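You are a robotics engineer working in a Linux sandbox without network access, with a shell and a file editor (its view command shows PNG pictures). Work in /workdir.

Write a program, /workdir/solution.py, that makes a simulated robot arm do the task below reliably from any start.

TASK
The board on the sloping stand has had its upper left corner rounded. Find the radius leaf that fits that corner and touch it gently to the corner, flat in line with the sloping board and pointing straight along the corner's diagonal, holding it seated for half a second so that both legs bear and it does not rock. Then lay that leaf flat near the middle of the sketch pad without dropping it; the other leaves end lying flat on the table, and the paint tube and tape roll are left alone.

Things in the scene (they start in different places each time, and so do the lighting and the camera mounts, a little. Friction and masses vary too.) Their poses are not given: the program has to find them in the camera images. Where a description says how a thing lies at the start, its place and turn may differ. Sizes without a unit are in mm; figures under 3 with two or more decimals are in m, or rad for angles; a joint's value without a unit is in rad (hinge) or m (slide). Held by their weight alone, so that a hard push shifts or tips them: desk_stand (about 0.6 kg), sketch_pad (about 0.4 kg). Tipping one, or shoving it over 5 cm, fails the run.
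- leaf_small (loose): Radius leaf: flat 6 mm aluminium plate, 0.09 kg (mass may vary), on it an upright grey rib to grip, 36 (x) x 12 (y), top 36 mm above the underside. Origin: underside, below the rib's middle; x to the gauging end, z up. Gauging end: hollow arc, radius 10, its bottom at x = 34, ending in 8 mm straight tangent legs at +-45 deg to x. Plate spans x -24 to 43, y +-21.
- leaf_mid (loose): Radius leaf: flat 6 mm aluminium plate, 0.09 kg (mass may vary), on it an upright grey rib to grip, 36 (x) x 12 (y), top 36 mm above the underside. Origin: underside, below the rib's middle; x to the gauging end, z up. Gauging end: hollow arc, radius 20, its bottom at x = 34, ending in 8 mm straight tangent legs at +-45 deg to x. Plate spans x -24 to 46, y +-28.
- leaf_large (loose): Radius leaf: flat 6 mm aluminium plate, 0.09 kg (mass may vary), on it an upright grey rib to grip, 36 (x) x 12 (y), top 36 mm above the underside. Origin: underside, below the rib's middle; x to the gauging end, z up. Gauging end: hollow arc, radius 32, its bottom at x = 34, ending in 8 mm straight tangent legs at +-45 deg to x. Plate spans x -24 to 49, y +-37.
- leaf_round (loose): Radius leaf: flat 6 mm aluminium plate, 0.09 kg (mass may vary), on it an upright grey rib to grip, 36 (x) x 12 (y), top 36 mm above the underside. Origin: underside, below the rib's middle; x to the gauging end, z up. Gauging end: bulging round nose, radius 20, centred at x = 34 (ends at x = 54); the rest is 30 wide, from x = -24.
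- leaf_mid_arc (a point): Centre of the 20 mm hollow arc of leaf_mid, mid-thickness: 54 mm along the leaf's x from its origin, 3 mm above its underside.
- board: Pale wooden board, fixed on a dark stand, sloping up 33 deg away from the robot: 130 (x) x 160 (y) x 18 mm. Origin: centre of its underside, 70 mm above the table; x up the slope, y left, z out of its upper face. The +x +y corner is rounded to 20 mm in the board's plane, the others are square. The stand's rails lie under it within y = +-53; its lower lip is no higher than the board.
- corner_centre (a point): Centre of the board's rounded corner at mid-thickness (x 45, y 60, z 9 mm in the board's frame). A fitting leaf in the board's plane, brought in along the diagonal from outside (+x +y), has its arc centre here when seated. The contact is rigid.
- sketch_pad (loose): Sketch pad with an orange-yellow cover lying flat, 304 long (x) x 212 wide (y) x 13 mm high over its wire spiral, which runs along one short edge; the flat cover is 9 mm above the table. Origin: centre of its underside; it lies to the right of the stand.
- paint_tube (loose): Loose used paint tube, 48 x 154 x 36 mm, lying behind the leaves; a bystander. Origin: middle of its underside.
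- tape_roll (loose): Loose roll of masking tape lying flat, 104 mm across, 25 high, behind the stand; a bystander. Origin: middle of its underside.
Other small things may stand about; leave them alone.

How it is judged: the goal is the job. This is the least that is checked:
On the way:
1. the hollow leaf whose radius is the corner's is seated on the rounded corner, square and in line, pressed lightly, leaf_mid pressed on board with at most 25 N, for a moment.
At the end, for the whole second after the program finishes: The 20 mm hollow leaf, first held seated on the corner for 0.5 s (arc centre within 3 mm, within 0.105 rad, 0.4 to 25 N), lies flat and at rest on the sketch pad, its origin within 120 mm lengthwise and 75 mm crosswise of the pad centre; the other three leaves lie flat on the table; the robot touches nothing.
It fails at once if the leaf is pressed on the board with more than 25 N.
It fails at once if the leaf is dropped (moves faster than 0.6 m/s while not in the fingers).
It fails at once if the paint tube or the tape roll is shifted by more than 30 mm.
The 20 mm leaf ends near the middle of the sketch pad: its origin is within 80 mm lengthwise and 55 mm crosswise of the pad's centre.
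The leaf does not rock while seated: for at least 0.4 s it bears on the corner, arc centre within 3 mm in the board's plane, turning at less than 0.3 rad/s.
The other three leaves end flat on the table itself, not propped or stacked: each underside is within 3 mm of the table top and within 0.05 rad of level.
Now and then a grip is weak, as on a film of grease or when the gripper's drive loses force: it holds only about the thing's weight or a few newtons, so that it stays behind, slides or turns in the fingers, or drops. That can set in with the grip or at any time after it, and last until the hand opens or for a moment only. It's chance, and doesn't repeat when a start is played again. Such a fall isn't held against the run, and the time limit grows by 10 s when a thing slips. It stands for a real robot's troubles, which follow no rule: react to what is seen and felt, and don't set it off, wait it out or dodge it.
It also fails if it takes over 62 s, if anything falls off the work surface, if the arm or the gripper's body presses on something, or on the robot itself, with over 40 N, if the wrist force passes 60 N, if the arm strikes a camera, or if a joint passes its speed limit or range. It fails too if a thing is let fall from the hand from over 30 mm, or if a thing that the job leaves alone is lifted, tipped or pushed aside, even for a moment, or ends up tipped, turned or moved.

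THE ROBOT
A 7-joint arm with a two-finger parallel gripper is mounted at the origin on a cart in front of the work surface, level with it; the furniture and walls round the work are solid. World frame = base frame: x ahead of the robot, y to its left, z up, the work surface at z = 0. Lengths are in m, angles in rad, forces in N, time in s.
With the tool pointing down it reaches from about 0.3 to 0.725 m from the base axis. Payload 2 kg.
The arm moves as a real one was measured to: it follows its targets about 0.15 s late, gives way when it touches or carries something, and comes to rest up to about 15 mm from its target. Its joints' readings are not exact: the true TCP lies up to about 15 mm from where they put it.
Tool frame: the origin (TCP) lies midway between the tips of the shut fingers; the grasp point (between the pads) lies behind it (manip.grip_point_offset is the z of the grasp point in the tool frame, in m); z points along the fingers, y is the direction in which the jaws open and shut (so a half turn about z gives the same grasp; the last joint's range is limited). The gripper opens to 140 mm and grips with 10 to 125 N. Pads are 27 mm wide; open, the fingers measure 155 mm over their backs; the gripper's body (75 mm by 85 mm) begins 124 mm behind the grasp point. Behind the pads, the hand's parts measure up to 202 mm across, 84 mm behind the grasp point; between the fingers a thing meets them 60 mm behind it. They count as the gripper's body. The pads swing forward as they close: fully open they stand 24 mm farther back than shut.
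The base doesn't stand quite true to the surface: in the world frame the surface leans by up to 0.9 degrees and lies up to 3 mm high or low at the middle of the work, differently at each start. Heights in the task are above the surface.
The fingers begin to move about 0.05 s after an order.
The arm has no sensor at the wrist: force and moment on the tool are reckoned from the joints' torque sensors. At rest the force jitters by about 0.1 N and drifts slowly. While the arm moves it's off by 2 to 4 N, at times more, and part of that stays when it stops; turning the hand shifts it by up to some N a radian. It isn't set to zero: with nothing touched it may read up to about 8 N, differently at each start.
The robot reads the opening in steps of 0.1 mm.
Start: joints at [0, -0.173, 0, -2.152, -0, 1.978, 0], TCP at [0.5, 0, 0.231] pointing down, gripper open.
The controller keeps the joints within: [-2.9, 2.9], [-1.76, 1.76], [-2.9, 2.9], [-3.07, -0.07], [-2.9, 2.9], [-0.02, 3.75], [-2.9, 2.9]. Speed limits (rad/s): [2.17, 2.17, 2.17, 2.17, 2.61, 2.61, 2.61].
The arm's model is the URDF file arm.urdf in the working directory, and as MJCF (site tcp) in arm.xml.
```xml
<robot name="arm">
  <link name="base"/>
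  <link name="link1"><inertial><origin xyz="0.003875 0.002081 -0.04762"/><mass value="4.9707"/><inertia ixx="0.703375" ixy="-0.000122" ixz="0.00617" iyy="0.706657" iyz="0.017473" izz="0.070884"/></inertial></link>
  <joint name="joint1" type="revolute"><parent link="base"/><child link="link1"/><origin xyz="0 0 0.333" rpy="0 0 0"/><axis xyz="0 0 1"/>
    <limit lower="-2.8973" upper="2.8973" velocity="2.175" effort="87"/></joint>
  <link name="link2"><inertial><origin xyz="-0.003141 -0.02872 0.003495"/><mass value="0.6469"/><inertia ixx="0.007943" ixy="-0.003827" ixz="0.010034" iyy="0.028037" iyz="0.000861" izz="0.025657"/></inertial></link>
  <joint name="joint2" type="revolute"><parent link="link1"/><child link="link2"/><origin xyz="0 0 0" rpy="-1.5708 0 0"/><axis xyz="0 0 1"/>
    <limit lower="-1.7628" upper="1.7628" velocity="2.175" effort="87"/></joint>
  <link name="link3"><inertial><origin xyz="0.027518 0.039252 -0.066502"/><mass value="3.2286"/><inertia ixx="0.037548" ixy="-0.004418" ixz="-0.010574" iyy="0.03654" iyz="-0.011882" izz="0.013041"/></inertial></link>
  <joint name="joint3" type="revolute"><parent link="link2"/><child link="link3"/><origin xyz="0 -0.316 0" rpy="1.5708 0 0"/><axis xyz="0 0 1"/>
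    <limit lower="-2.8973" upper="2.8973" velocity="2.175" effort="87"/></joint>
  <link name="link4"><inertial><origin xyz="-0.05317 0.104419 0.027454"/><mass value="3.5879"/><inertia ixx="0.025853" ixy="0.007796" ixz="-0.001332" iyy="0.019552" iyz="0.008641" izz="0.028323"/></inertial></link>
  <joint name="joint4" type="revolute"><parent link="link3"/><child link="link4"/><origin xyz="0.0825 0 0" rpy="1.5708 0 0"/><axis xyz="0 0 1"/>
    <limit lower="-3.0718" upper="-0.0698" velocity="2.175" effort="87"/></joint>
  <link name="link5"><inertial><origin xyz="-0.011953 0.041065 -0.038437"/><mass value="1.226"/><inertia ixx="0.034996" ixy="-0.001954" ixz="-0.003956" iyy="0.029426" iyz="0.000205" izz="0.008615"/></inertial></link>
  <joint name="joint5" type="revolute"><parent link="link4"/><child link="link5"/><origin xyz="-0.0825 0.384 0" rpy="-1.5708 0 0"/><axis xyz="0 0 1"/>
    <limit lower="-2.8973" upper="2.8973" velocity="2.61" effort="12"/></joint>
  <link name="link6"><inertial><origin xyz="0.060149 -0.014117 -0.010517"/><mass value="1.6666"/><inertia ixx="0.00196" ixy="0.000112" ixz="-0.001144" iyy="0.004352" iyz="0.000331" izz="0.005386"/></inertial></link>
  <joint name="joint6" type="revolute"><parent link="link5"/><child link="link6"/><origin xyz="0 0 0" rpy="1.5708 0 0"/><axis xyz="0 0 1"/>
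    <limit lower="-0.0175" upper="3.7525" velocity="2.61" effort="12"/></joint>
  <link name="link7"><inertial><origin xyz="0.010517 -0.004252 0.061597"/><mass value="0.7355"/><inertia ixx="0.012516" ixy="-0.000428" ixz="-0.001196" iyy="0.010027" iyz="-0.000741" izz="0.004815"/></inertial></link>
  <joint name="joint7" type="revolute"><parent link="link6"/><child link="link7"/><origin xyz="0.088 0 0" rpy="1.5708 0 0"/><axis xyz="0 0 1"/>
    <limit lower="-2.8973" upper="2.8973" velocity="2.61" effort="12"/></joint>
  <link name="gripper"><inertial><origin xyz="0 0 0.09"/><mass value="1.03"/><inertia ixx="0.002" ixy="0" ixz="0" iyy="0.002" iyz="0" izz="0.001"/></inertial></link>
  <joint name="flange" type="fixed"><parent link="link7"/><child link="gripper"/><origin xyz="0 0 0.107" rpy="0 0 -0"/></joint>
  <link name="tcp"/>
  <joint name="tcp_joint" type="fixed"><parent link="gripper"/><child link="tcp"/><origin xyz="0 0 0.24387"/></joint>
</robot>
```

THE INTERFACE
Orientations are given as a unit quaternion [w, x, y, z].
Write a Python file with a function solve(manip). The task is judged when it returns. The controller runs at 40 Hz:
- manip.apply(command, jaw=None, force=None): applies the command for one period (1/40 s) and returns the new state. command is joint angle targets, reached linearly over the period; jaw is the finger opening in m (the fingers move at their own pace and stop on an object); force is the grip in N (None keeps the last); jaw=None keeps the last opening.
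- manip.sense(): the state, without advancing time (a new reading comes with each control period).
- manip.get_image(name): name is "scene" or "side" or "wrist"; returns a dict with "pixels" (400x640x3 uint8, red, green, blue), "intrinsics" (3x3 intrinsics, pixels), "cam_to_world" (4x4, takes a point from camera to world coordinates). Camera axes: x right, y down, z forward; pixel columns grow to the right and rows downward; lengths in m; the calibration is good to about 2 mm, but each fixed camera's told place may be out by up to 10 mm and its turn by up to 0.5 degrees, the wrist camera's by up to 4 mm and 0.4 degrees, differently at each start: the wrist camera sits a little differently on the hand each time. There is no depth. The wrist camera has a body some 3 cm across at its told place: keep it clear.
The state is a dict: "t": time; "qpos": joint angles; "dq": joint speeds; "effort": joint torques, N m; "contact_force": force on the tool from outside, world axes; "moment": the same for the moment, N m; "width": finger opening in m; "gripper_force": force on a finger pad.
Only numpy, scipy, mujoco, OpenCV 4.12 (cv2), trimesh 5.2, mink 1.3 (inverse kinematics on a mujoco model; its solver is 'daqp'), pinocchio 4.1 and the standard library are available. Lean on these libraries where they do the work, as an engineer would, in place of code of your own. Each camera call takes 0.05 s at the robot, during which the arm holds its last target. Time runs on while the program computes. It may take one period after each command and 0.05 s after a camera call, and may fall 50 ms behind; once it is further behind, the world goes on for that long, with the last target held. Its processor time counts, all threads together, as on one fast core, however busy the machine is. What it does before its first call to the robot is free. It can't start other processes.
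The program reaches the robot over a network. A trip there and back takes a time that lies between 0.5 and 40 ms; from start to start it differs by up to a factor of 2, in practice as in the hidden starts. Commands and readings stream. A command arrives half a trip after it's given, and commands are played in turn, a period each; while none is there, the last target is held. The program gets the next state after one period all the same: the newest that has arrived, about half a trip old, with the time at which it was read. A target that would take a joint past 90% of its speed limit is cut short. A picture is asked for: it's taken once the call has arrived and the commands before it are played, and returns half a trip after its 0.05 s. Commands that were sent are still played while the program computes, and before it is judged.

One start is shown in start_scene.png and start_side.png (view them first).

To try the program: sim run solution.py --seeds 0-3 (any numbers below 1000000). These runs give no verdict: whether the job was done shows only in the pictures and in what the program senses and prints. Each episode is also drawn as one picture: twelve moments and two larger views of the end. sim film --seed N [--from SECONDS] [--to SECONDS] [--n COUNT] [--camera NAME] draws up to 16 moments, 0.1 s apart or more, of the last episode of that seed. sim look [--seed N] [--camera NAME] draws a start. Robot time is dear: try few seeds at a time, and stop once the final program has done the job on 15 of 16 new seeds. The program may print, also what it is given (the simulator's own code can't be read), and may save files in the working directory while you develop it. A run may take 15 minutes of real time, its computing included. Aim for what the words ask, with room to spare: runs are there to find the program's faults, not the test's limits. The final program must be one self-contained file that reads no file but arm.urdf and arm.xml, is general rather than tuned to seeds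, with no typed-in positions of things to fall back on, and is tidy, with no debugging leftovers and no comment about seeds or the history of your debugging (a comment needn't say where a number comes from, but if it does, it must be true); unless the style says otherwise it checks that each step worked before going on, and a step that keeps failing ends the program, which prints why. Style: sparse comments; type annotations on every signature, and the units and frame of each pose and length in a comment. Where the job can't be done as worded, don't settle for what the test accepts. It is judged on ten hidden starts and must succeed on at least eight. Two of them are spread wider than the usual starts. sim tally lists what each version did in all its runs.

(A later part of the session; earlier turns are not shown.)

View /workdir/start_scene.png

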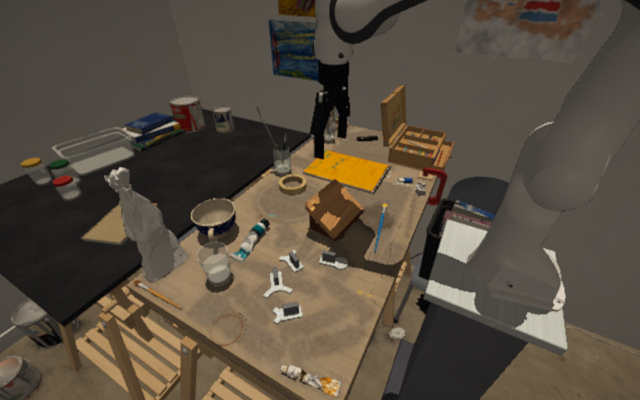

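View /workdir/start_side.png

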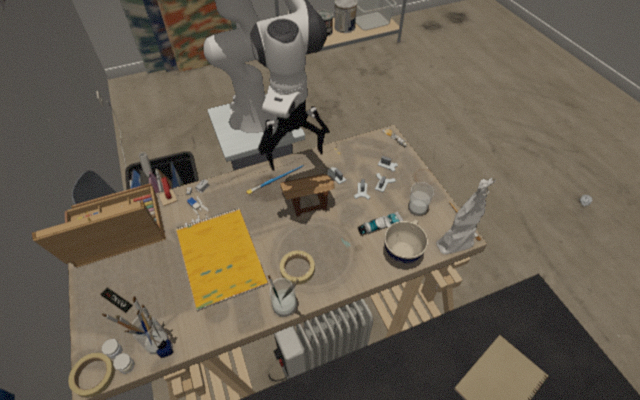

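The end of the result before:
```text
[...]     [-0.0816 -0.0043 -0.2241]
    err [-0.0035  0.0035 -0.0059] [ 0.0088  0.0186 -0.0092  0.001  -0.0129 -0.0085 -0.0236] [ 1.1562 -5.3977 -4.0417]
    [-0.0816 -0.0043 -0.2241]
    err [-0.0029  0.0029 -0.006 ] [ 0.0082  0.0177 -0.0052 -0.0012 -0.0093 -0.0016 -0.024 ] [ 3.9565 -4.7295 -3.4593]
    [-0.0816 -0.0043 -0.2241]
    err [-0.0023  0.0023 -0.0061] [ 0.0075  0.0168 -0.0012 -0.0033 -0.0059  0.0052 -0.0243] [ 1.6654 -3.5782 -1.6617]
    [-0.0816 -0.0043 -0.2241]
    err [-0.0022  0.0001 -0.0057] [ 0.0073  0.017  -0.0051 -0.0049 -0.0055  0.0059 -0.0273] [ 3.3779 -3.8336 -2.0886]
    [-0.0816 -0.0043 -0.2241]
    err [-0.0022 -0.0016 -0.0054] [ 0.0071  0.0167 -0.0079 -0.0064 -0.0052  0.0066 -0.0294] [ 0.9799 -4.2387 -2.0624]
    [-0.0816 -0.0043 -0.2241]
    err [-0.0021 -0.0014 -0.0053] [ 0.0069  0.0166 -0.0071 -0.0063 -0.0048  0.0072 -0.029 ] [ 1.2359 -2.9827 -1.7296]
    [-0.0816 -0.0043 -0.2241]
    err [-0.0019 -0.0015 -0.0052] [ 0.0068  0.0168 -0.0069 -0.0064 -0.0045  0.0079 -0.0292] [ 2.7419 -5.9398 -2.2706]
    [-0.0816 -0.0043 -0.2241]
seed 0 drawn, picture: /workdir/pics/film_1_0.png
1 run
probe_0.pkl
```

```bash
cd /workdir; cat > dev/v.py <<'E'
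import pickle,cv2,numpy as np
np.set_printoptions(precision=4,suppress=True,linewidth=170)
log,ims=pickle.load(open('data/probe_0.pkl','rb'))
w=[im['pixels'] for n,im,s in ims if n=='wrist']
cv2.imwrite('pics/a.png',np.vstack([np.hstack(w[i:i+2]) for i in (0,2,4)])[...,::-1])
for c,s in log[::4]: print('%.2f'%s['t'],s['qpos']-c,s['contact_force'].round(1),s['width'])
E
python dev/v.py
```

View /workdir/pics/a.png

View /workdir/pics/film_1_0.png

```text
0.18 [-0.      0.     -0.0001 -0.     -0.      0.0001 -0.0001] [ 2.2  1.8 -2.8] 0.14003900000000002
0.28 [ 0.      0.0004 -0.     -0.0033  0.      0.0036 -0.    ] [ 2.1  1.1 -2.8] 0.14003900000000002
0.38 [ 0.      0.0019 -0.     -0.0161 -0.      0.0179 -0.    ] [ 2.   1.  -2.8] 0.14003900000000002
0.48 [ 0.      0.0048 -0.     -0.0394 -0.      0.0447 -0.    ] [ 1.7  1.7 -5.5] 0.14003900000000002
0.58 [ 0.      0.0084 -0.     -0.0626 -0.      0.0811  0.    ] [ 0.1  3.1 -6.6] 0.14003900000000002
0.68 [ 0.      0.0098 -0.     -0.075   0.      0.1039  0.    ] [ 0.1  3.7 -6.3] 0.14003900000000002
0.78 [ 0.      0.0069 -0.     -0.0754 -0.      0.1059 -0.    ] [ 1.   4.5 -3.5] 0.14003900000000002
0.88 [ 0.      0.0009 -0.     -0.0672  0.      0.0948 -0.    ] [ 0.6  1.3 -3.3] 0.14003900000000002
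0.98 [ 0.     -0.0052 -0.     -0.0533 -0.      0.0765 -0.    ] [ 2.8  3.  -3. ] 0.14003900000000002
1.08 [ 0.     -0.0089  0.     -0.0372  0.      0.0564 -0.    ] [ 0.6  1.7 -3.3] 0.14003900000000002
1.18 [ 0.     -0.0094 -0.     -0.0251  0.      0.0418  0.    ] [ 1.7  3.1 -2.9] 0.14003900000000002
1.28 [ 0.     -0.0094 -0.     -0.0229 -0.      0.0374 -0.    ] [ 2.3  1.6 -2.5] 0.14003900000000002
1.38 [ 0.     -0.0094  0.     -0.0228  0.      0.036   0.    ] [ 1.5  2.2 -3.4] 0.14003900000000002
1.48 [ 0.0001 -0.0094 -0.     -0.0228 -0.      0.0357  0.    ] [ 1.7  2.5 -3.3] 0.14003900000000002
1.58 [-0.     -0.0094 -0.     -0.0228  0.      0.0356  0.    ] [ 2.   2.7 -3.2] 0.14003900000000002
1.68 [ 0.     -0.0094 -0.     -0.0228  0.      0.0356  0.    ] [ 2.   3.  -3.4] 0.14003900000000002
1.84 [ 0.     -0.0094 -0.     -0.0228 -0.      0.0356 -0.    ] [ 2.1  2.8 -3.4] 0.14003900000000002
1.94 [-0.0012 -0.0101 -0.0019 -0.0223 -0.0002  0.0343 -0.0031] [ 2.5  2.9 -3.6] 0.14003900000000002
2.04 [-0.0064 -0.0131 -0.01   -0.02   -0.0011  0.0289 -0.0161] [ 2.5  2.8 -3.9] 0.14003900000000002
2.14 [-0.0166 -0.0184 -0.0223 -0.0154 -0.0028  0.018  -0.0423] [ 1.8  1.9 -5.7] 0.14003900000000002
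2.24 [-0.0272 -0.0233 -0.0342 -0.0083 -0.0055  0.0016 -0.0746] [ 1.4  0.5 -2.9] 0.14003900000000002
2.34 [-0.0334 -0.0255 -0.0432  0.0006 -0.0085 -0.0193 -0.0953] [ 2.2  0.6 -5.3] 0.14003900000000002
2.44 [-0.0354 -0.024  -0.0477  0.0106 -0.0104 -0.0419 -0.1056] [ 1.9  1.4 -4.4] 0.14003900000000002
2.54 [-0.0343 -0.0196 -0.048   0.0184 -0.0118 -0.0525 -0.1075] [ 1.4  2.3 -4.2] 0.14003900000000002
2.64 [-0.0308 -0.014  -0.0444  0.0215 -0.0132 -0.0532 -0.1018] [ 2.9  2.4 -2.8] 0.14003900000000002
2.74 [-0.0249 -0.0085 -0.0368  0.0211 -0.0145 -0.0493 -0.0891] [ 0.4  3.7 -3.8] 0.14003900000000002
2.84 [-0.0174 -0.0036 -0.0262  0.0186 -0.0153 -0.0428 -0.0708] [ 0.5  2.3 -5.3] 0.14003900000000002
2.94 [-0.0095  0.0002 -0.0144  0.0149 -0.0159 -0.0352 -0.0501] [ 2.3  3.7 -2.5] 0.14003900000000002
3.04 [-0.003   0.0029 -0.0039  0.011  -0.0161 -0.0279 -0.0316] [ 2.3  5.7 -3.4] 0.14003900000000002
3.14 [-0.0001  0.0042  0.002   0.0084 -0.016  -0.0231 -0.0206] [ 0.5  0.3 -4.9] 0.14003900000000002
3.24 [-0.0001  0.0042  0.0024  0.0079 -0.0159 -0.0219 -0.0185] [ 1.6  0.6 -3.4] 0.14003900000000002
3.34 [-0.0001  0.0042  0.0024  0.0079 -0.0159 -0.0213 -0.018 ] [ 1.   1.4 -3.5] 0.14003900000000002
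3.44 [-0.0001  0.0042  0.0024  0.0079 -0.0159 -0.0214 -0.0179] [ 0.7  1.3 -3.5] 0.14003900000000002
3.54 [-0.0001  0.0042  0.0024  0.0079 -0.0159 -0.0212 -0.0178] [ 0.3  1.9 -3.2] 0.14003900000000002
3.64 [-0.0001  0.0042  0.0024  0.0079 -0.0159 -0.0212 -0.0177] [ 0.5  1.5 -3.8] 0.14003900000000002
3.79 [-0.0001  0.0042  0.0024  0.0079 -0.0159 -0.0213 -0.0177] [ 0.4  1.8 -3.8] 0.14003900000000002
3.89 [-0.0002  0.0028  0.0023  0.0106 -0.0156 -0.0251 -0.018 ] [ 0.2  1.6 -4. ] 0.12392600000000001
3.99 [-0.0003 -0.0023  0.0018  0.0208 -0.0142 -0.0403 -0.019 ] [-0.4  2.4 -2.7] 0.098905
4.09 [-0.0005 -0.0109  0.0009  0.0352 -0.0116 -0.0624 -0.0207] [ 0.9  3.8 -3.1] 0.073884
4.19 [-0.0008 -0.0188 -0.0003  0.0475 -0.0081 -0.0826 -0.023 ] [ 0.4  2.8 -3. ] 0.050959000000000004
4.29 [-0.0011 -0.0216 -0.0017  0.0541 -0.0041 -0.0939 -0.0252] [ 1.3  2.3 -2.9] 0.050042
4.39 [-0.0014 -0.0183 -0.003   0.0542 -0.0003 -0.0937 -0.0272] [ 1.2  2.8 -4. ] 0.050042
4.49 [-0.0017 -0.0104 -0.004   0.048   0.0028 -0.0827 -0.0285] [ 2.6  1.1 -3.6] 0.050042
4.59 [-0.0018 -0.0009 -0.004   0.0367  0.0048 -0.0639 -0.0288] [ 0.2  2.1 -4.3] 0.050042
4.69 [-0.0019  0.0072 -0.0032  0.0233  0.0056 -0.0426 -0.0281] [ 1.7  2.9 -3.8] 0.050042
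4.79 [-0.0019  0.0108 -0.0025  0.0131  0.0057 -0.027  -0.0273] [-0.3  2.4 -5.7] 0.050042
4.89 [-0.0019  0.0109 -0.0022  0.0109  0.0057 -0.0223 -0.0269] [ 0.8  3.  -4.2] 0.050042
4.99 [-0.0019  0.0109 -0.0021  0.0109  0.0057 -0.0205 -0.0267] [ 0.3  2.4 -4.9] 0.050042
5.09 [-0.0019  0.0109 -0.0021  0.0109  0.0057 -0.0202 -0.0267] [ 0.5  2.4 -4.6] 0.050042
5.19 [-0.0019  0.0109 -0.0021  0.0109  0.0057 -0.0201 -0.0267] [ 0.1  2.  -4.3] 0.050042
5.29 [-0.0019  0.0108 -0.0021  0.0109  0.0057 -0.0201 -0.0268] [ 0.1  2.1 -4.1] 0.050042
5.45 [-0.0019  0.0109 -0.0021  0.0108  0.0057 -0.0201 -0.0268] [ 0.2  2.2 -4.1] 0.050042
5.55 [-0.0019  0.0117 -0.0021  0.0097  0.0054 -0.0181 -0.0266] [ 0.3  2.  -4.1] 0.033929
5.65 [-0.0017  0.0149 -0.0019  0.0049  0.0045 -0.0102 -0.0259] [ 0.   2.1 -4.2] 0.012576
5.75 [-0.0015  0.0205 -0.0017 -0.0041  0.0028  0.0047 -0.0246] [ 1.   2.4 -3.9] 0.012052000000000002
5.85 [-0.0011  0.0249 -0.0013 -0.0151  0.0004  0.0253 -0.0228] [ 1.5  3.5 -5.5] 0.012052000000000002
5.95 [-0.0008  0.0264 -0.0009 -0.0237 -0.0022  0.0486 -0.0208] [ 1.8  2.3 -5.3] 0.012052000000000002
6.05 [-0.0004  0.0243 -0.0004 -0.0289 -0.0048  0.0672 -0.0188] [ 0.6  2.7 -4.4] 0.012052000000000002
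6.15 [-0.0001  0.019  -0.0002 -0.0287 -0.0069  0.0677 -0.0173] [ 2.6  3.8 -3. ] 0.012052000000000002
6.25 [ 0.0001  0.0119  0.0001 -0.0248 -0.0083  0.0589 -0.0163] [ 0.8  3.5 -4.1] 0.012052000000000002
6.35 [ 0.0002  0.0052  0.0002 -0.0199 -0.0088  0.0478 -0.0159] [ 2.1  2.9 -3. ] 0.012052000000000002
6.45 [ 0.0002  0.0011  0.0002 -0.0166 -0.0088  0.04   -0.0159] [ 0.9  2.7 -3. ] 0.012052000000000002
6.55 [ 0.0002  0.0006  0.0002 -0.016  -0.0088  0.0379 -0.0158] [ 0.5  2.3 -3.7] 0.012052000000000002
6.65 [ 0.0002  0.0006  0.0002 -0.016  -0.0088  0.037  -0.0158] [ 0.6  2.8 -3.5] 0.012052000000000002
6.75 [ 0.0002  0.0006  0.0002 -0.016  -0.0088  0.0369 -0.0158] [ 0.7  3.6 -3.5] 0.012052000000000002
6.85 [ 0.0002  0.0006  0.0002 -0.016  -0.0088  0.0369 -0.0158] [ 0.5  3.5 -3.9] 0.012052000000000002
6.95 [ 0.0002  0.0006  0.0002 -0.016  -0.0088  0.0369 -0.0158] [ 0.2  3.6 -3.5] 0.012052000000000002
7.10 [ 0.0002  0.0006  0.0002 -0.016  -0.0088  0.0369 -0.0158] [ 0.   3.8 -3.8] 0.012052000000000002
7.20 [ 0.0012  0.0013 -0.0006 -0.0154 -0.0099  0.0362 -0.0174] [ 0.1  3.9 -3.9] 0.012052000000000002
7.30 [ 0.0055  0.0047 -0.0045 -0.0125 -0.0148  0.0331 -0.0245] [ 0.3  3.6 -3.9] 0.012052000000000002
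7.40 [ 0.0151  0.0124 -0.0129 -0.006  -0.0255  0.0261 -0.0379] [ 0.8  2.9 -3.8] 0.012052000000000002
7.50 [ 0.0315  0.0249 -0.0271  0.005  -0.0394  0.0144 -0.0547] [ 2.8  3.6 -3.2] 0.012052000000000002
7.60 [ 0.0508  0.0403 -0.0443  0.0208 -0.054  -0.0027 -0.0752] [ 3.4  2.4 -5. ] 0.012052000000000002
7.70 [ 0.0669  0.0572 -0.0584  0.0418 -0.0694 -0.0253 -0.0978] [ 2.4  2.8 -5.2] 0.012052000000000002
7.80 [ 0.0811  0.0738 -0.0707  0.064  -0.0846 -0.0532 -0.1211] [ 1.8  1.4 -3.7] 0.012052000000000002
7.90 [ 0.094   0.0878 -0.0823  0.0816 -0.0991 -0.0794 -0.1437] [ 3.   2.9 -3.6] 0.012052000000000002
8.00 [ 0.1057  0.0993 -0.0927  0.0931 -0.1124 -0.0936 -0.1645] [ 1.8  2.9 -2.5] 0.012052000000000002
8.10 [ 0.1157  0.1086 -0.1017  0.1005 -0.1238 -0.102  -0.1824] [ 3.6  2.3 -3.8] 0.012052000000000002
8.20 [ 0.1235  0.1157 -0.109   0.105  -0.1329 -0.1074 -0.1969] [ 2.6  1.6 -1.5] 0.012052000000000002
8.30 [ 0.1285  0.1207 -0.1144  0.1068 -0.1392 -0.1102 -0.2076] [ 3.3  1.8 -2.9] 0.012052000000000002
8.40 [ 0.1307  0.1237 -0.1174  0.1058 -0.1425 -0.1102 -0.214 ] [ 2.6  2.2 -2.5] 0.012052000000000002
8.50 [ 0.1298  0.1246 -0.1179  0.102  -0.1425 -0.1073 -0.2159] [ 4.8  2.4 -2.7] 0.012052000000000002
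8.60 [ 0.1257  0.1236 -0.1158  0.0958 -0.1392 -0.1019 -0.2133] [ 5.4 -2.5 -2.7] 0.012052000000000002
8.70 [ 0.1186  0.1203 -0.111   0.0875 -0.1327 -0.0944 -0.2061] [ 3.8 -0.  -0.9] 0.012052000000000002
8.80 [ 0.1088  0.1147 -0.1038  0.0777 -0.1233 -0.0854 -0.1946] [ 5.4 -0.9 -3.1] 0.012052000000000002
8.90 [ 0.0966  0.1068 -0.0945  0.067  -0.1115 -0.0755 -0.179 ] [ 4.3 -4.5 -3.2] 0.012052000000000002
9.00 [ 0.0828  0.0966 -0.0835  0.0558 -0.0978 -0.0653 -0.1597] [ 2.5 -3.9 -2.2] 0.012052000000000002
9.10 [ 0.0681  0.0845 -0.0713  0.0447 -0.083  -0.0553 -0.1375] [ 4.3 -3.7 -4.3] 0.012052000000000002
9.20 [ 0.0532  0.0711 -0.0585  0.0341 -0.0679 -0.046  -0.1135] [ 3.7 -3.8 -2.3] 0.012052000000000002
9.30 [ 0.0392  0.0572 -0.0461  0.0245 -0.0535 -0.0377 -0.0892] [ 3.4 -4.1 -3. ] 0.012052000000000002
9.40 [ 0.027   0.0439 -0.0348  0.0163 -0.0406 -0.0309 -0.0665] [ 1.8 -5.9 -3.1] 0.012052000000000002
9.50 [ 0.0175  0.0326 -0.0257  0.01   -0.0303 -0.0258 -0.0472] [ 4.3 -3.7 -4.2] 0.012052000000000002
9.60 [ 0.0119  0.0245 -0.0199  0.0064 -0.0238 -0.0231 -0.0339] [ 2.2 -5.6 -1.9] 0.012052000000000002
9.70 [ 0.0102  0.0204 -0.0177  0.0052 -0.0212 -0.0225 -0.027 ] [ 2.9 -6.8 -2.5] 0.012052000000000002
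9.80 [ 0.0102  0.0191 -0.0174  0.0051 -0.0204 -0.0225 -0.0241] [ 3.3 -6.4 -2.2] 0.012052000000000002
9.90 [ 0.0102  0.0191 -0.0174  0.0051 -0.0201 -0.0224 -0.0232] [ 3.3 -6.4 -1.3] 0.012052000000000002
10.00 [ 0.0101  0.0191 -0.0174  0.0051 -0.02   -0.0223 -0.0229] [ 3.2 -7.1 -1.1] 0.012052000000000002
10.10 [ 0.0101  0.0191 -0.0173  0.0051 -0.0199 -0.0224 -0.0228] [ 3.  -6.6 -0.9] 0.012052000000000002
10.25 [ 0.0101  0.0192 -0.0173  0.0051 -0.0198 -0.0222 -0.0227] [ 3.1 -6.6 -0.9] 0.012052000000000002
10.35 [ 0.0099  0.0225 -0.0144  0.0037 -0.0173 -0.0173 -0.0242] [ 3.2 -6.7 -1. ] 0.012052000000000002
10.45 [ 0.0097  0.0235 -0.0133  0.0031 -0.0164 -0.0154 -0.0245] [ 3.3 -5.7 -1.6] 0.012052000000000002
10.55 [ 0.0095  0.0219 -0.0133  0.0031 -0.0163 -0.0154 -0.0239] [ 2.5 -4.9 -1.5] 0.012052000000000002
10.65 [ 0.0095  0.0202 -0.0133  0.0031 -0.0164 -0.0154 -0.0234] [ 3.8 -5.4 -1.3] 0.012052000000000002
10.81 [ 0.0095  0.0193 -0.0132  0.003  -0.0163 -0.0152 -0.0232] [ 3.2 -4.8 -0.7] 0.012052000000000002
10.91 [ 0.0093  0.0226 -0.0103  0.0016 -0.0138 -0.0103 -0.0247] [ 3.4 -4.7 -0.8] 0.012052000000000002
11.01 [ 0.0091  0.0233 -0.0092  0.001  -0.0128 -0.0084 -0.025 ] [ 3.7 -4.7 -2.2] 0.012052000000000002
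11.11 [ 0.0088  0.0213 -0.0092  0.001  -0.0129 -0.0085 -0.0243] [ 2.1 -5.7 -3.2] 0.012052000000000002
11.21 [ 0.0088  0.0194 -0.0092  0.001  -0.0128 -0.0084 -0.0238] [ 2.2 -5.  -3.7] 0.012052000000000002
11.36 [ 0.0088  0.0184 -0.0092  0.0009 -0.0128 -0.0083 -0.0235] [ 0.7 -5.1 -4.2] 0.012052000000000002
11.46 [ 0.0086  0.0215 -0.0063 -0.0005 -0.0103 -0.0035 -0.025 ] [ 1.2 -5.3 -4.2] 0.012052000000000002
11.56 [ 0.0084  0.0223 -0.0052 -0.0012 -0.0093 -0.0016 -0.0253] [ 1.4 -4.5 -3.8] 0.012052000000000002
11.66 [ 0.0082  0.0204 -0.0052 -0.0012 -0.0093 -0.0016 -0.0247] [ 2.  -4.5 -2.6] 0.012052000000000002
11.76 [ 0.0082  0.0185 -0.0052 -0.0012 -0.0093 -0.0016 -0.0241] [ 2.9 -5.5 -2.2] 0.012052000000000002
11.92 [ 0.0082  0.0175 -0.0051 -0.0012 -0.0093 -0.0015 -0.0239] [ 4.7 -4.8 -3.5] 0.012052000000000002
12.02 [ 0.008   0.0206 -0.0022 -0.0027 -0.0067  0.0034 -0.0253] [ 4.6 -5.1 -3.8] 0.012052000000000002
12.12 [ 0.0078  0.0213 -0.0012 -0.0033 -0.0058  0.0052 -0.0256] [ 4.9 -4.6 -3.2] 0.012052000000000002
12.22 [ 0.0076  0.0194 -0.0012 -0.0033 -0.0058  0.0052 -0.0251] [ 3.4 -4.3 -3.7] 0.012052000000000002
12.32 [ 0.0075  0.0176 -0.0012 -0.0033 -0.0058  0.0052 -0.0245] [ 2.5 -2.9 -2.8] 0.012052000000000002
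12.47 [ 0.0075  0.0165 -0.0012 -0.0034 -0.0058  0.0053 -0.0243] [ 2.1 -3.4 -2.3] 0.012052000000000002
12.57 [ 0.0073  0.0175 -0.004  -0.0045 -0.0056  0.0057 -0.0279] [ 2.4 -3.4 -2.4] 0.012052000000000002
12.67 [ 0.0073  0.0178 -0.0051 -0.0049 -0.0055  0.0059 -0.0288] [ 2.4 -3.6 -2.6] 0.012052000000000002
12.77 [ 0.0073  0.0175 -0.0051 -0.0049 -0.0055  0.0059 -0.0279] [ 3.  -2.8 -2.3] 0.012052000000000002
12.87 [ 0.0073  0.0172 -0.0051 -0.0049 -0.0055  0.0059 -0.0274] [ 3.3 -3.5 -2.1] 0.012052000000000002
13.02 [ 0.0073  0.017  -0.0052 -0.0049 -0.0055  0.0059 -0.0273] [ 3.8 -3.9 -2.1] 0.012052000000000002
13.12 [ 0.0072  0.0179 -0.008  -0.0061 -0.0052  0.0064 -0.0309] [ 3.7 -3.9 -2. ] 0.012052000000000002
13.22 [ 0.0071  0.0182 -0.009  -0.0065 -0.0052  0.0066 -0.0316] [ 3.7 -4.3 -2.1] 0.012052000000000002
13.32 [ 0.0071  0.0177 -0.0086 -0.0064 -0.0052  0.0065 -0.0305] [ 2.6 -5.4 -2.1] 0.012052000000000002
13.42 [ 0.0071  0.0171 -0.008  -0.0064 -0.0052  0.0066 -0.0296] [ 1.5 -4.5 -2. ] 0.012052000000000002
13.57 [ 0.0071  0.0166 -0.0079 -0.0065 -0.0052  0.0066 -0.0294] [ 1.4 -4.3 -2.1] 0.012052000000000002
13.68 [ 0.007   0.0175 -0.0107 -0.0076 -0.0049  0.007  -0.033 ] [ 1.4 -4.4 -2.1] 0.012052000000000002
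13.78 [ 0.0069  0.0179 -0.0109 -0.0077 -0.0048  0.0072 -0.0333] [ 2.6 -4.3 -2.1] 0.012052000000000002
13.88 [ 0.0069  0.0177 -0.0084 -0.0067 -0.0048  0.0072 -0.0306] [ 2.2 -2.5 -1. ] 0.012052000000000002
13.97 [ 0.0069  0.017  -0.0071 -0.0063 -0.0048  0.0072 -0.0292] [ 0.5 -3.4 -1.2] 0.012052000000000002
14.12 [ 0.0069  0.0165 -0.0072 -0.0063 -0.0048  0.0072 -0.0291] [ 1.2 -3.  -1.8] 0.012052000000000002
14.22 [ 0.0068  0.0175 -0.0099 -0.0075 -0.0046  0.0077 -0.0327] [ 1.2 -3.  -1.6] 0.012052000000000002
14.32 [ 0.0067  0.0178 -0.0104 -0.0077 -0.0044  0.0079 -0.0332] [ 1.6 -4.1 -2.2] 0.012052000000000002
14.43 [ 0.0068  0.0177 -0.0082 -0.0068 -0.0045  0.0079 -0.0308] [ 2.5 -5.6 -1.9] 0.012052000000000002
14.53 [ 0.0068  0.0171 -0.0069 -0.0064 -0.0045  0.0079 -0.0294] [ 2.8 -5.6 -1.6] 0.012052000000000002
```

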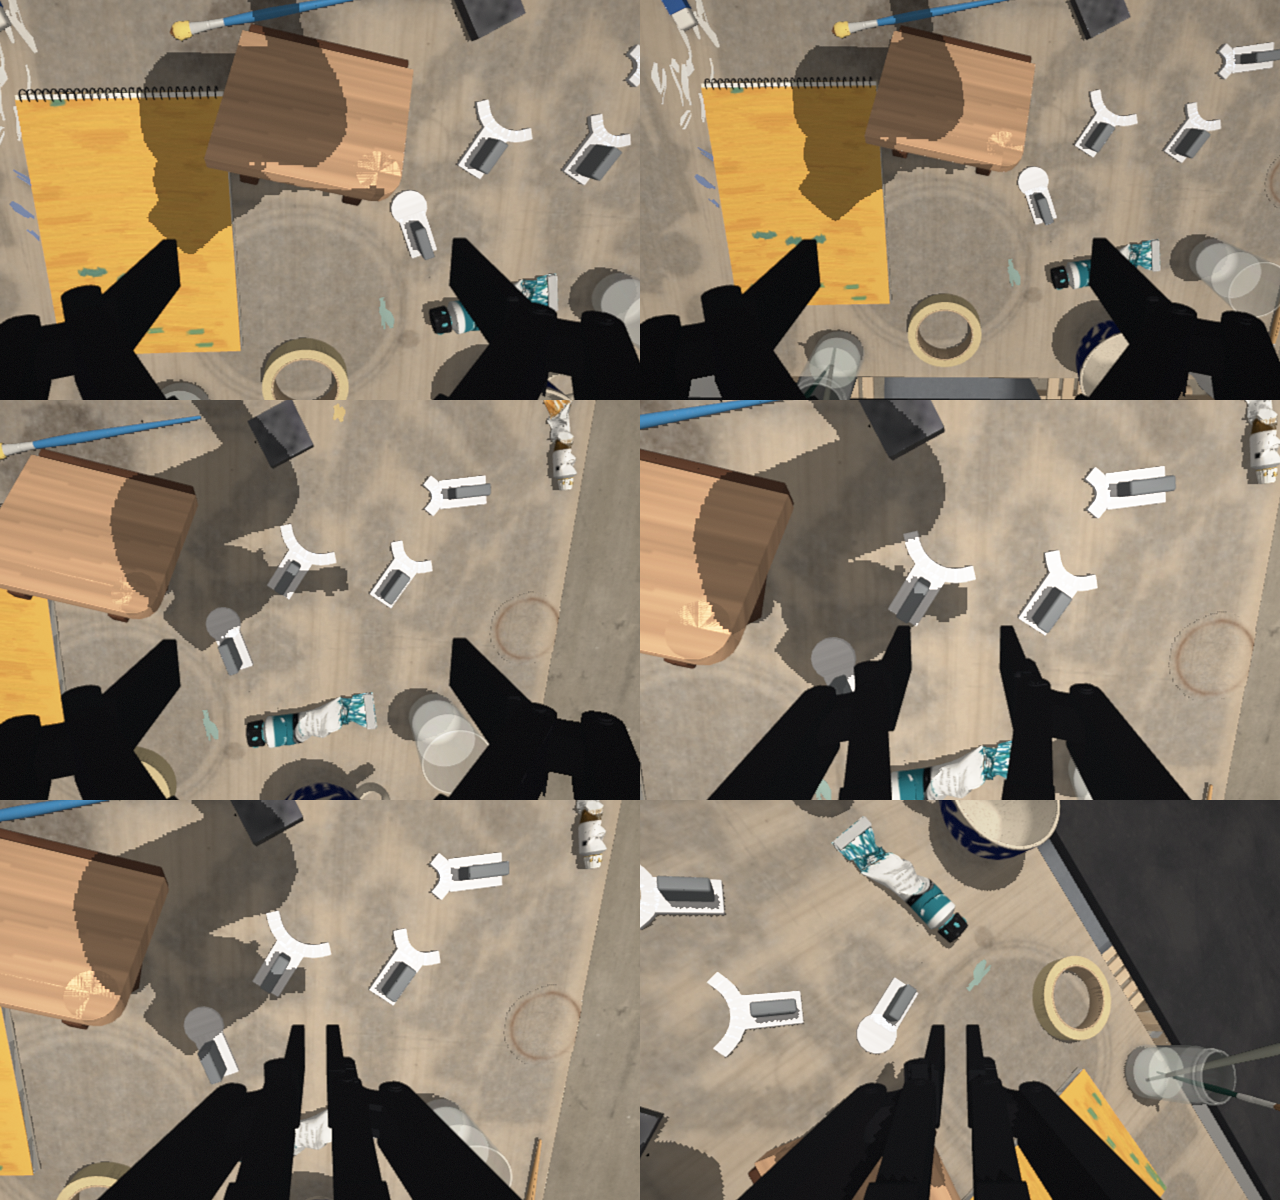

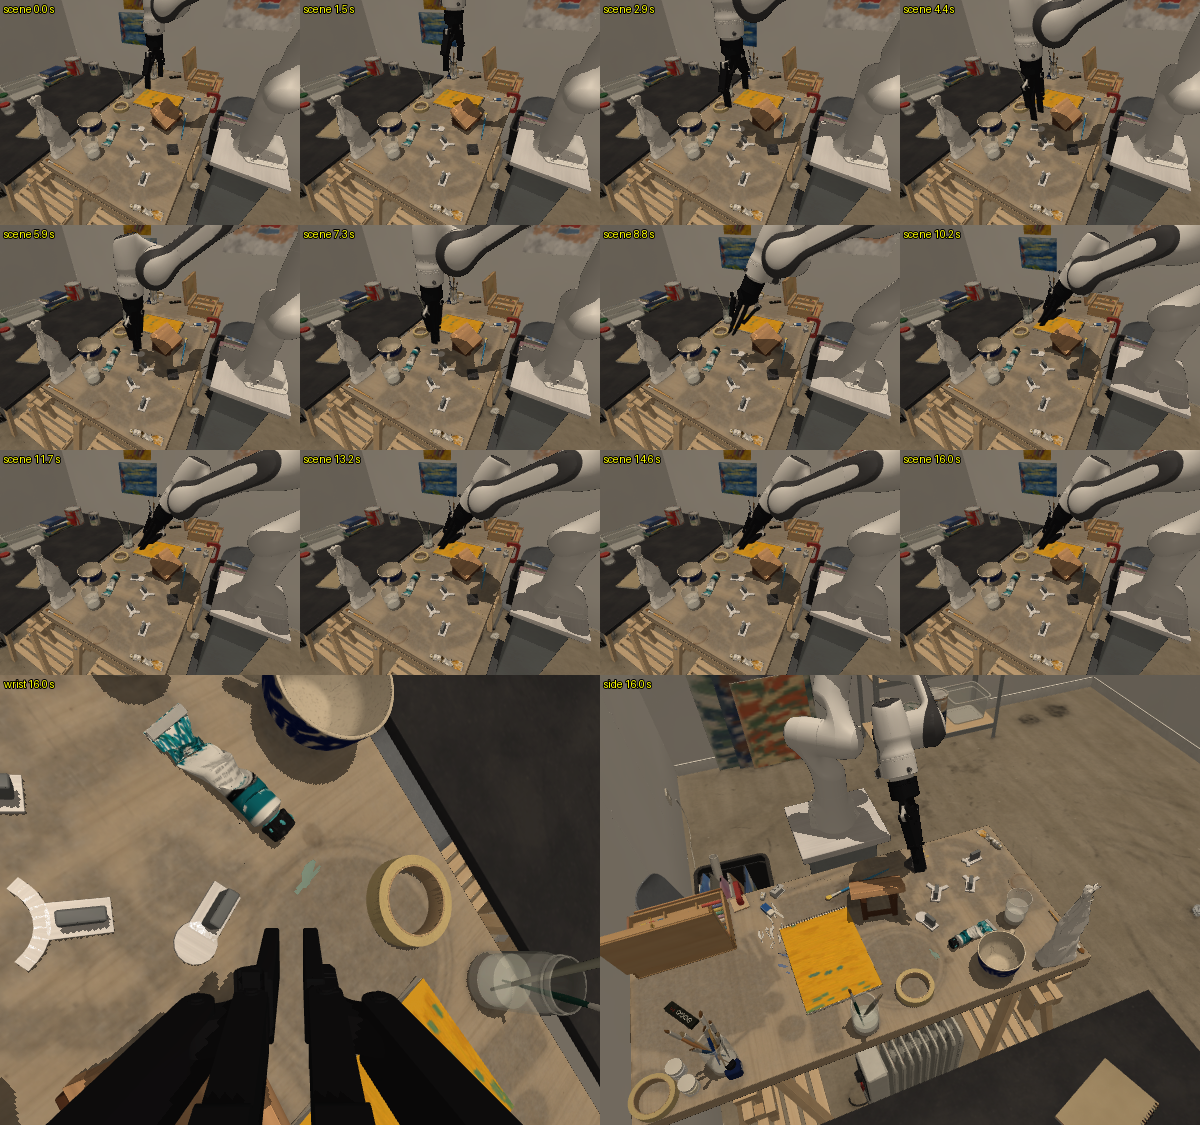

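```bash
cd /workdir; cat > dev/ident.py <<'E'
import pickle,numpy as np,mujoco,sys
from scipy.optimize import least_squares
from scipy.signal import savgol_filter as sg
np.set_printoptions(precision=3,suppress=True,linewidth=170)
log,ims=pickle.load(open('data/probe_0.pkl','rb'))
m=mujoco.MjModel.from_xml_path('arm.xml'); d=mujoco.MjData(m)
t=np.array([s['t'] for c,s in log]); C=np.array([c for c,s in log]); Q=np.array([s['qpos'] for c,s in log]); DQ=np.array([s['dq'] for c,s in log])
V=sg(Q,5,2,deriv=1,delta=.025,axis=0); A=sg(Q,7,3,deriv=2,delta=.025,axis=0)
print('dq noise',(DQ-V).std(0), 'q noise',Q[-6:].std(0))
Js=[];Ts=[]
for q,v,a in zip(Q,V,A):
    d.qpos[:]=q; d.qvel[:]=0; mujoco.mj_forward(m,d); J=np.zeros((6,7)); mujoco.mj_jacBody(m,d,J[:3],J[3:],m.body('gripper').id); Js.append(J)
    M=np.zeros((7,7)); mujoco.mj_fullM(m,M,d.qM) if hasattr(d,'qM') else mujoco.mj_fullM(m,d,M); Ts.append(M@a)
Js=np.array(Js);Ts=np.array(Ts)
def tau(p,lag):
    Cd=np.array([np.interp(t-lag,t,C[:,j]) for j in range(7)]).T
    K=np.einsum('nki,k,nkj->nij',Js,np.repeat(p[14:16],3),Js)+np.diag(p[:7])
    D=np.einsum('nki,k,nkj->nij',Js,np.repeat(p[16:18],3),Js)+np.diag(p[7:14])
    return np.einsum('nij,nj->ni',K,Cd-Q)-np.einsum('nij,nj->ni',D,V)-Ts
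p0=np.array([40,30,50,25,35,25,10,4,6,5,5,3,2,1,400,15,37,2.])
mov=abs(V)>.015
for lag in (0,.015,.03,.045,.06):
    def res(x):
        r=tau(np.exp(x[:18])*p0,lag)-x[18:25]*np.sign(V)-x[25:32]
        return np.r_[r[mov],x[:18]*.5, x[6]*100]
    o=least_squares(res,np.r_[np.zeros(18),np.ones(7)*.5,np.zeros(7)],loss='soft_l1',f_scale=.1)
    print(lag,o.cost,np.exp(o.x[:18])*p0,o.x[18:25],o.x[25:])
for kx in (400,750):
    p=p0.copy();p[14]=kx; T=tau(p,.03)
    print(kx); 
    for i in (60,140,205,270,395,415,455,500,550): print(T[i])
E
python dev/ident.py; python - <<'E'
import pickle,cv2,numpy as np
log,ims=pickle.load(open('/workdir/data/probe_0.pkl','rb'))
w=[im['pixels'] for n,im,s in ims if n=='wrist']
a=cv2.resize(w[3][110:250,220:470],None,fx=5,fy=5,interpolation=cv2.INTER_NEAREST)
b=cv2.resize(w[5][140:280,50:300],None,fx=5,fy=5,interpolation=cv2.INTER_NEAREST)
cv2.imwrite('/workdir/pics/a.png',np.vstack([a,b])[...,::-1])
print(np.std(w[-1].astype(float)-w[-2]))
E
```

View /workdir/pics/a.png

```text
dq noise [0.002 0.002 0.002 0.002 0.002 0.003 0.002] q noise [0. 0. 0. 0. 0. 0. 0.]
12.3696608653292
Traceback (most recent call last):
  File "/workdir/dev/ident.py", line 13, in <module>
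    M=np.zeros((7,7)); mujoco.mj_fullM(m,M,d.qM) if hasattr(d,'qM') else mujoco.mj_fullM(m,d,M); Ts.append(M@a)
                       ~~~~~~~~~~~~~~~^^^^^^^^^^
TypeError: mj_fullM(): incompatible function arguments. The following argument types are supported:
    1. (m: mujoco._structs.MjModel, d: mujoco._structs.MjData, dst: typing.Annotated[numpy.typing.NDArray[numpy.float64], "[m, n]", "flags.writeable", "flags.c_contiguous"]) -> None

Invoked with: <mujoco._structs.MjModel object at 0x7fd2ebc670b0>, array([[0., 0., 0., 0., 0., 0., 0.],
       [0., 0., 0., 0., 0., 0., 0.],
       [0., 0., 0., 0., 0., 0., 0.],
       [0., 0., 0., 0., 0., 0., 0.],
       [0., 0., 0., 0., 0., 0., 0.],
       [0., 0., 0., 0., 0., 0., 0.],
       [0., 0., 0., 0., 0., 0., 0.]]), array([ 1.399,  2.296, -0.026,  1.445, -0.023,  1.244,  1.197, -0.012, -1.   , -0.008,  0.086,  0.025,  0.059, -0.017,  0.064,  0.122, -0.   ,  0.204,  0.001, -0.122,
        0.001,  0.029, -0.001,  0.001, -0.   , -0.01 ,  0.001, -0.01 ])
```

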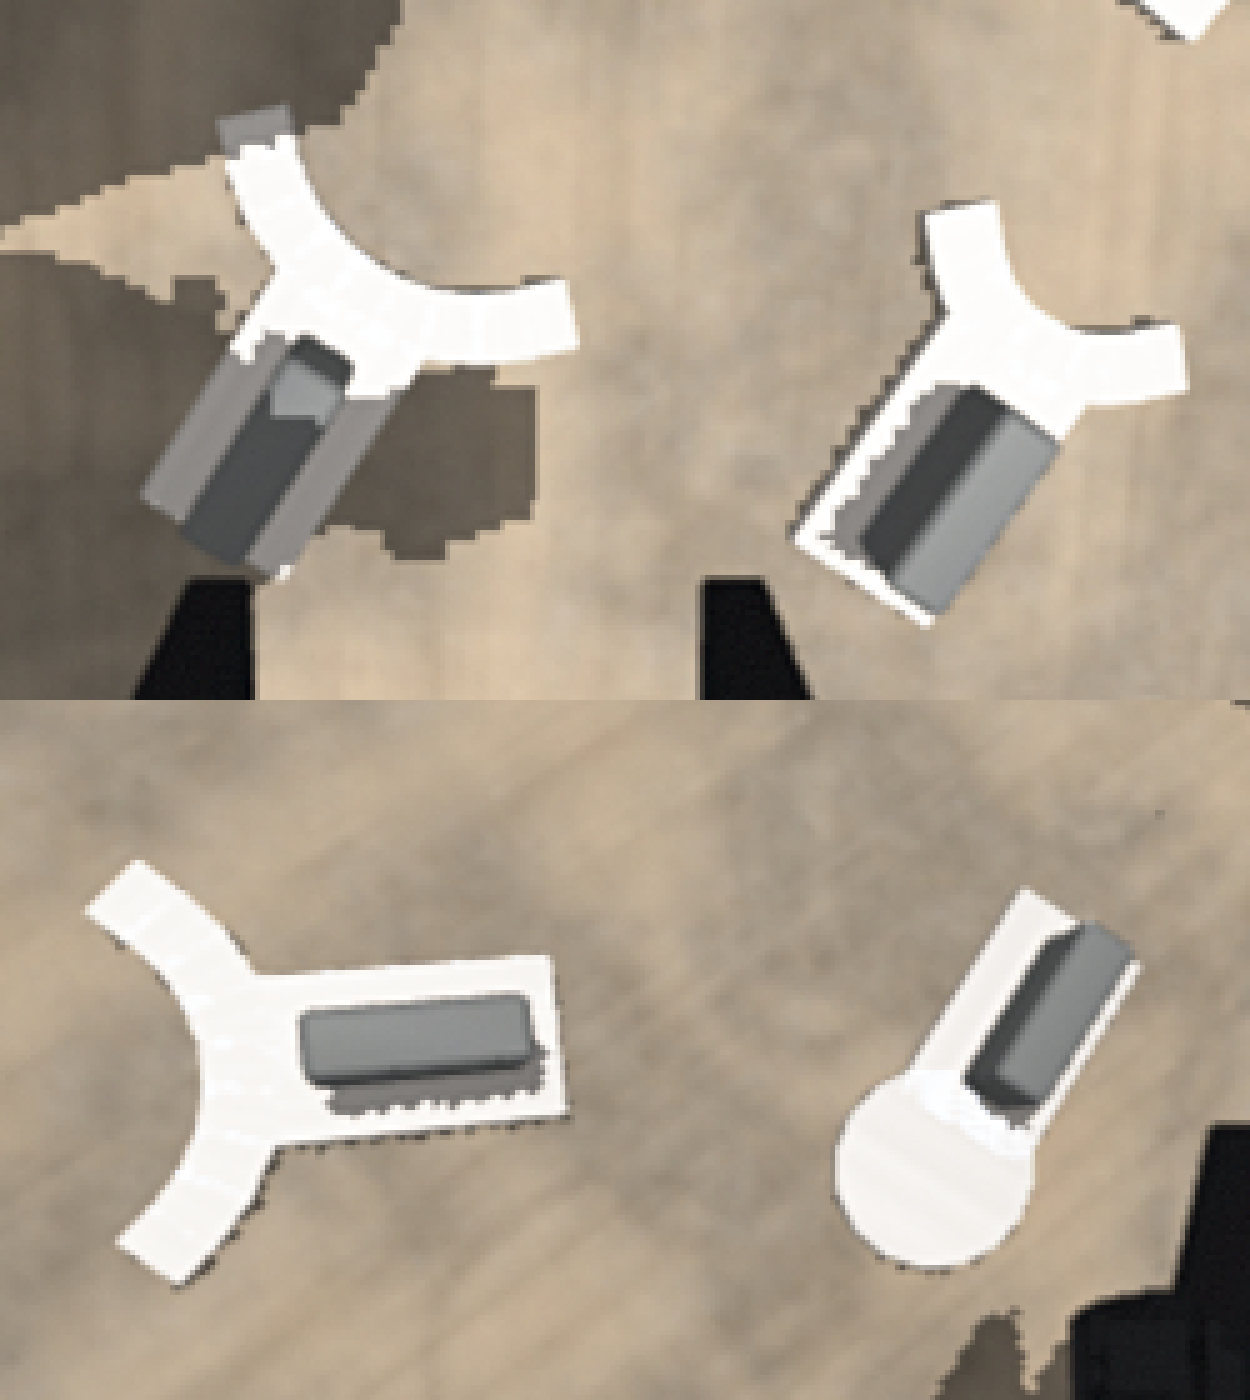

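```bash
cd /workdir; sed -i 's/mujoco.mj_fullM(m,M,d.qM) if hasattr(d,.qM.) else //' dev/ident.py; python dev/ident.py
```

```text
dq noise [0.002 0.002 0.002 0.002 0.002 0.003 0.002] q noise [0. 0. 0. 0. 0. 0. 0.]
0 7.046307450568551 [ 13.531  18.903  17.295   5.237   7.839   9.701   9.999   1.859   5.13    3.527   1.228   0.928   1.225   1.555 373.975   2.364  43.417   0.687] [ 0.481  0.365  2.477  0.594  0.712  0.282 -1.176] [ 0.23  -0.527 -2.232  0.482 -0.498 -0.004  1.46 ]
0.015 6.677238021101839 [ 15.554  22.018  21.772   6.57    9.699  11.347   9.999   2.107   5.55    3.973   1.626   1.088   1.334   1.411 422.007   4.368  43.194   0.999] [ 0.516  0.427 -0.973  0.624  2.388  0.365  0.133] [ 0.2   -0.624  1.21   0.543 -2.098 -0.007  0.205]
0.03 6.26856972661475 [ 19.182  25.629  27.891   8.656  12.968  13.529   9.999   2.574   6.016   4.543   2.19    1.384   1.482   1.258 479.767   7.554  42.285   1.446] [0.568 0.495 5.021 0.649 1.785 0.485 0.35 ] [ 0.138 -0.74  -4.81   0.614 -1.375 -0.012  0.074]
0.045 5.850354937521697 [ 26.262  29.959  36.065  11.706  18.005  16.304  10.      3.451   6.527   5.238   2.943   1.806   1.646   1.098 544.838  11.719  39.928   1.948] [0.642 0.572 0.016 0.672 0.542 0.637 4.676] [ 0.035 -0.874  0.156  0.695  0.033 -0.023 -4.141]
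0.06 5.663366012555113 [ 38.359  35.721  45.66   15.445  23.261  19.786  10.      4.764   7.128   5.906   3.82    2.087   1.795   0.927 615.71   15.846  35.875   2.33 ] [ 0.736  0.66  -4.066  0.698 -2.312  0.804 -0.13 ] [-0.105 -1.025  4.2    0.788  3.055 -0.039  0.773]
400
[-0.007  0.081 -0.006  0.854 -0.002 -1.084  0.   ]
[-0.361 -0.374 -0.51   0.137  0.88   0.813  0.556]
[ 0.191 -1.163  0.222  0.318 -0.098  0.825  0.563]
[-0.22  -0.654 -0.238  0.893  0.573 -1.086  0.466]
[-0.87  -1.196  0.091  0.209  0.999  1.105  0.66 ]
[-0.842 -1.201 -0.178  0.376  0.875  0.913  0.659]
[-0.815 -1.093 -0.692  0.63   0.637  0.495  0.661]
[-0.185 -1.004  0.068  1.138  0.453  0.176  0.667]
[-0.162 -0.993  0.056  1.025  0.436  0.102  0.659]
750
[-0.009 -0.412 -0.009  1.404 -0.002 -0.961  0.   ]
[-0.357 -0.392 -0.506  0.196  0.881  0.835  0.556]
[ 0.567 -1.627  0.597  0.583 -0.069  0.849  0.563]
[-0.149 -1.474 -0.181  1.586  0.579 -0.964  0.466]
[-0.838 -1.423 -0.068  0.439  0.998  1.19   0.66 ]
[-0.841 -1.492 -0.422  0.721  0.874  1.04   0.659]
[-0.874 -1.473 -1.076  1.159  0.634  0.691  0.661]
[ 0.274 -1.443  0.134  2.087  0.42   0.319  0.667]
[ 0.21  -1.401  0.054  1.896  0.407  0.25   0.659]
```

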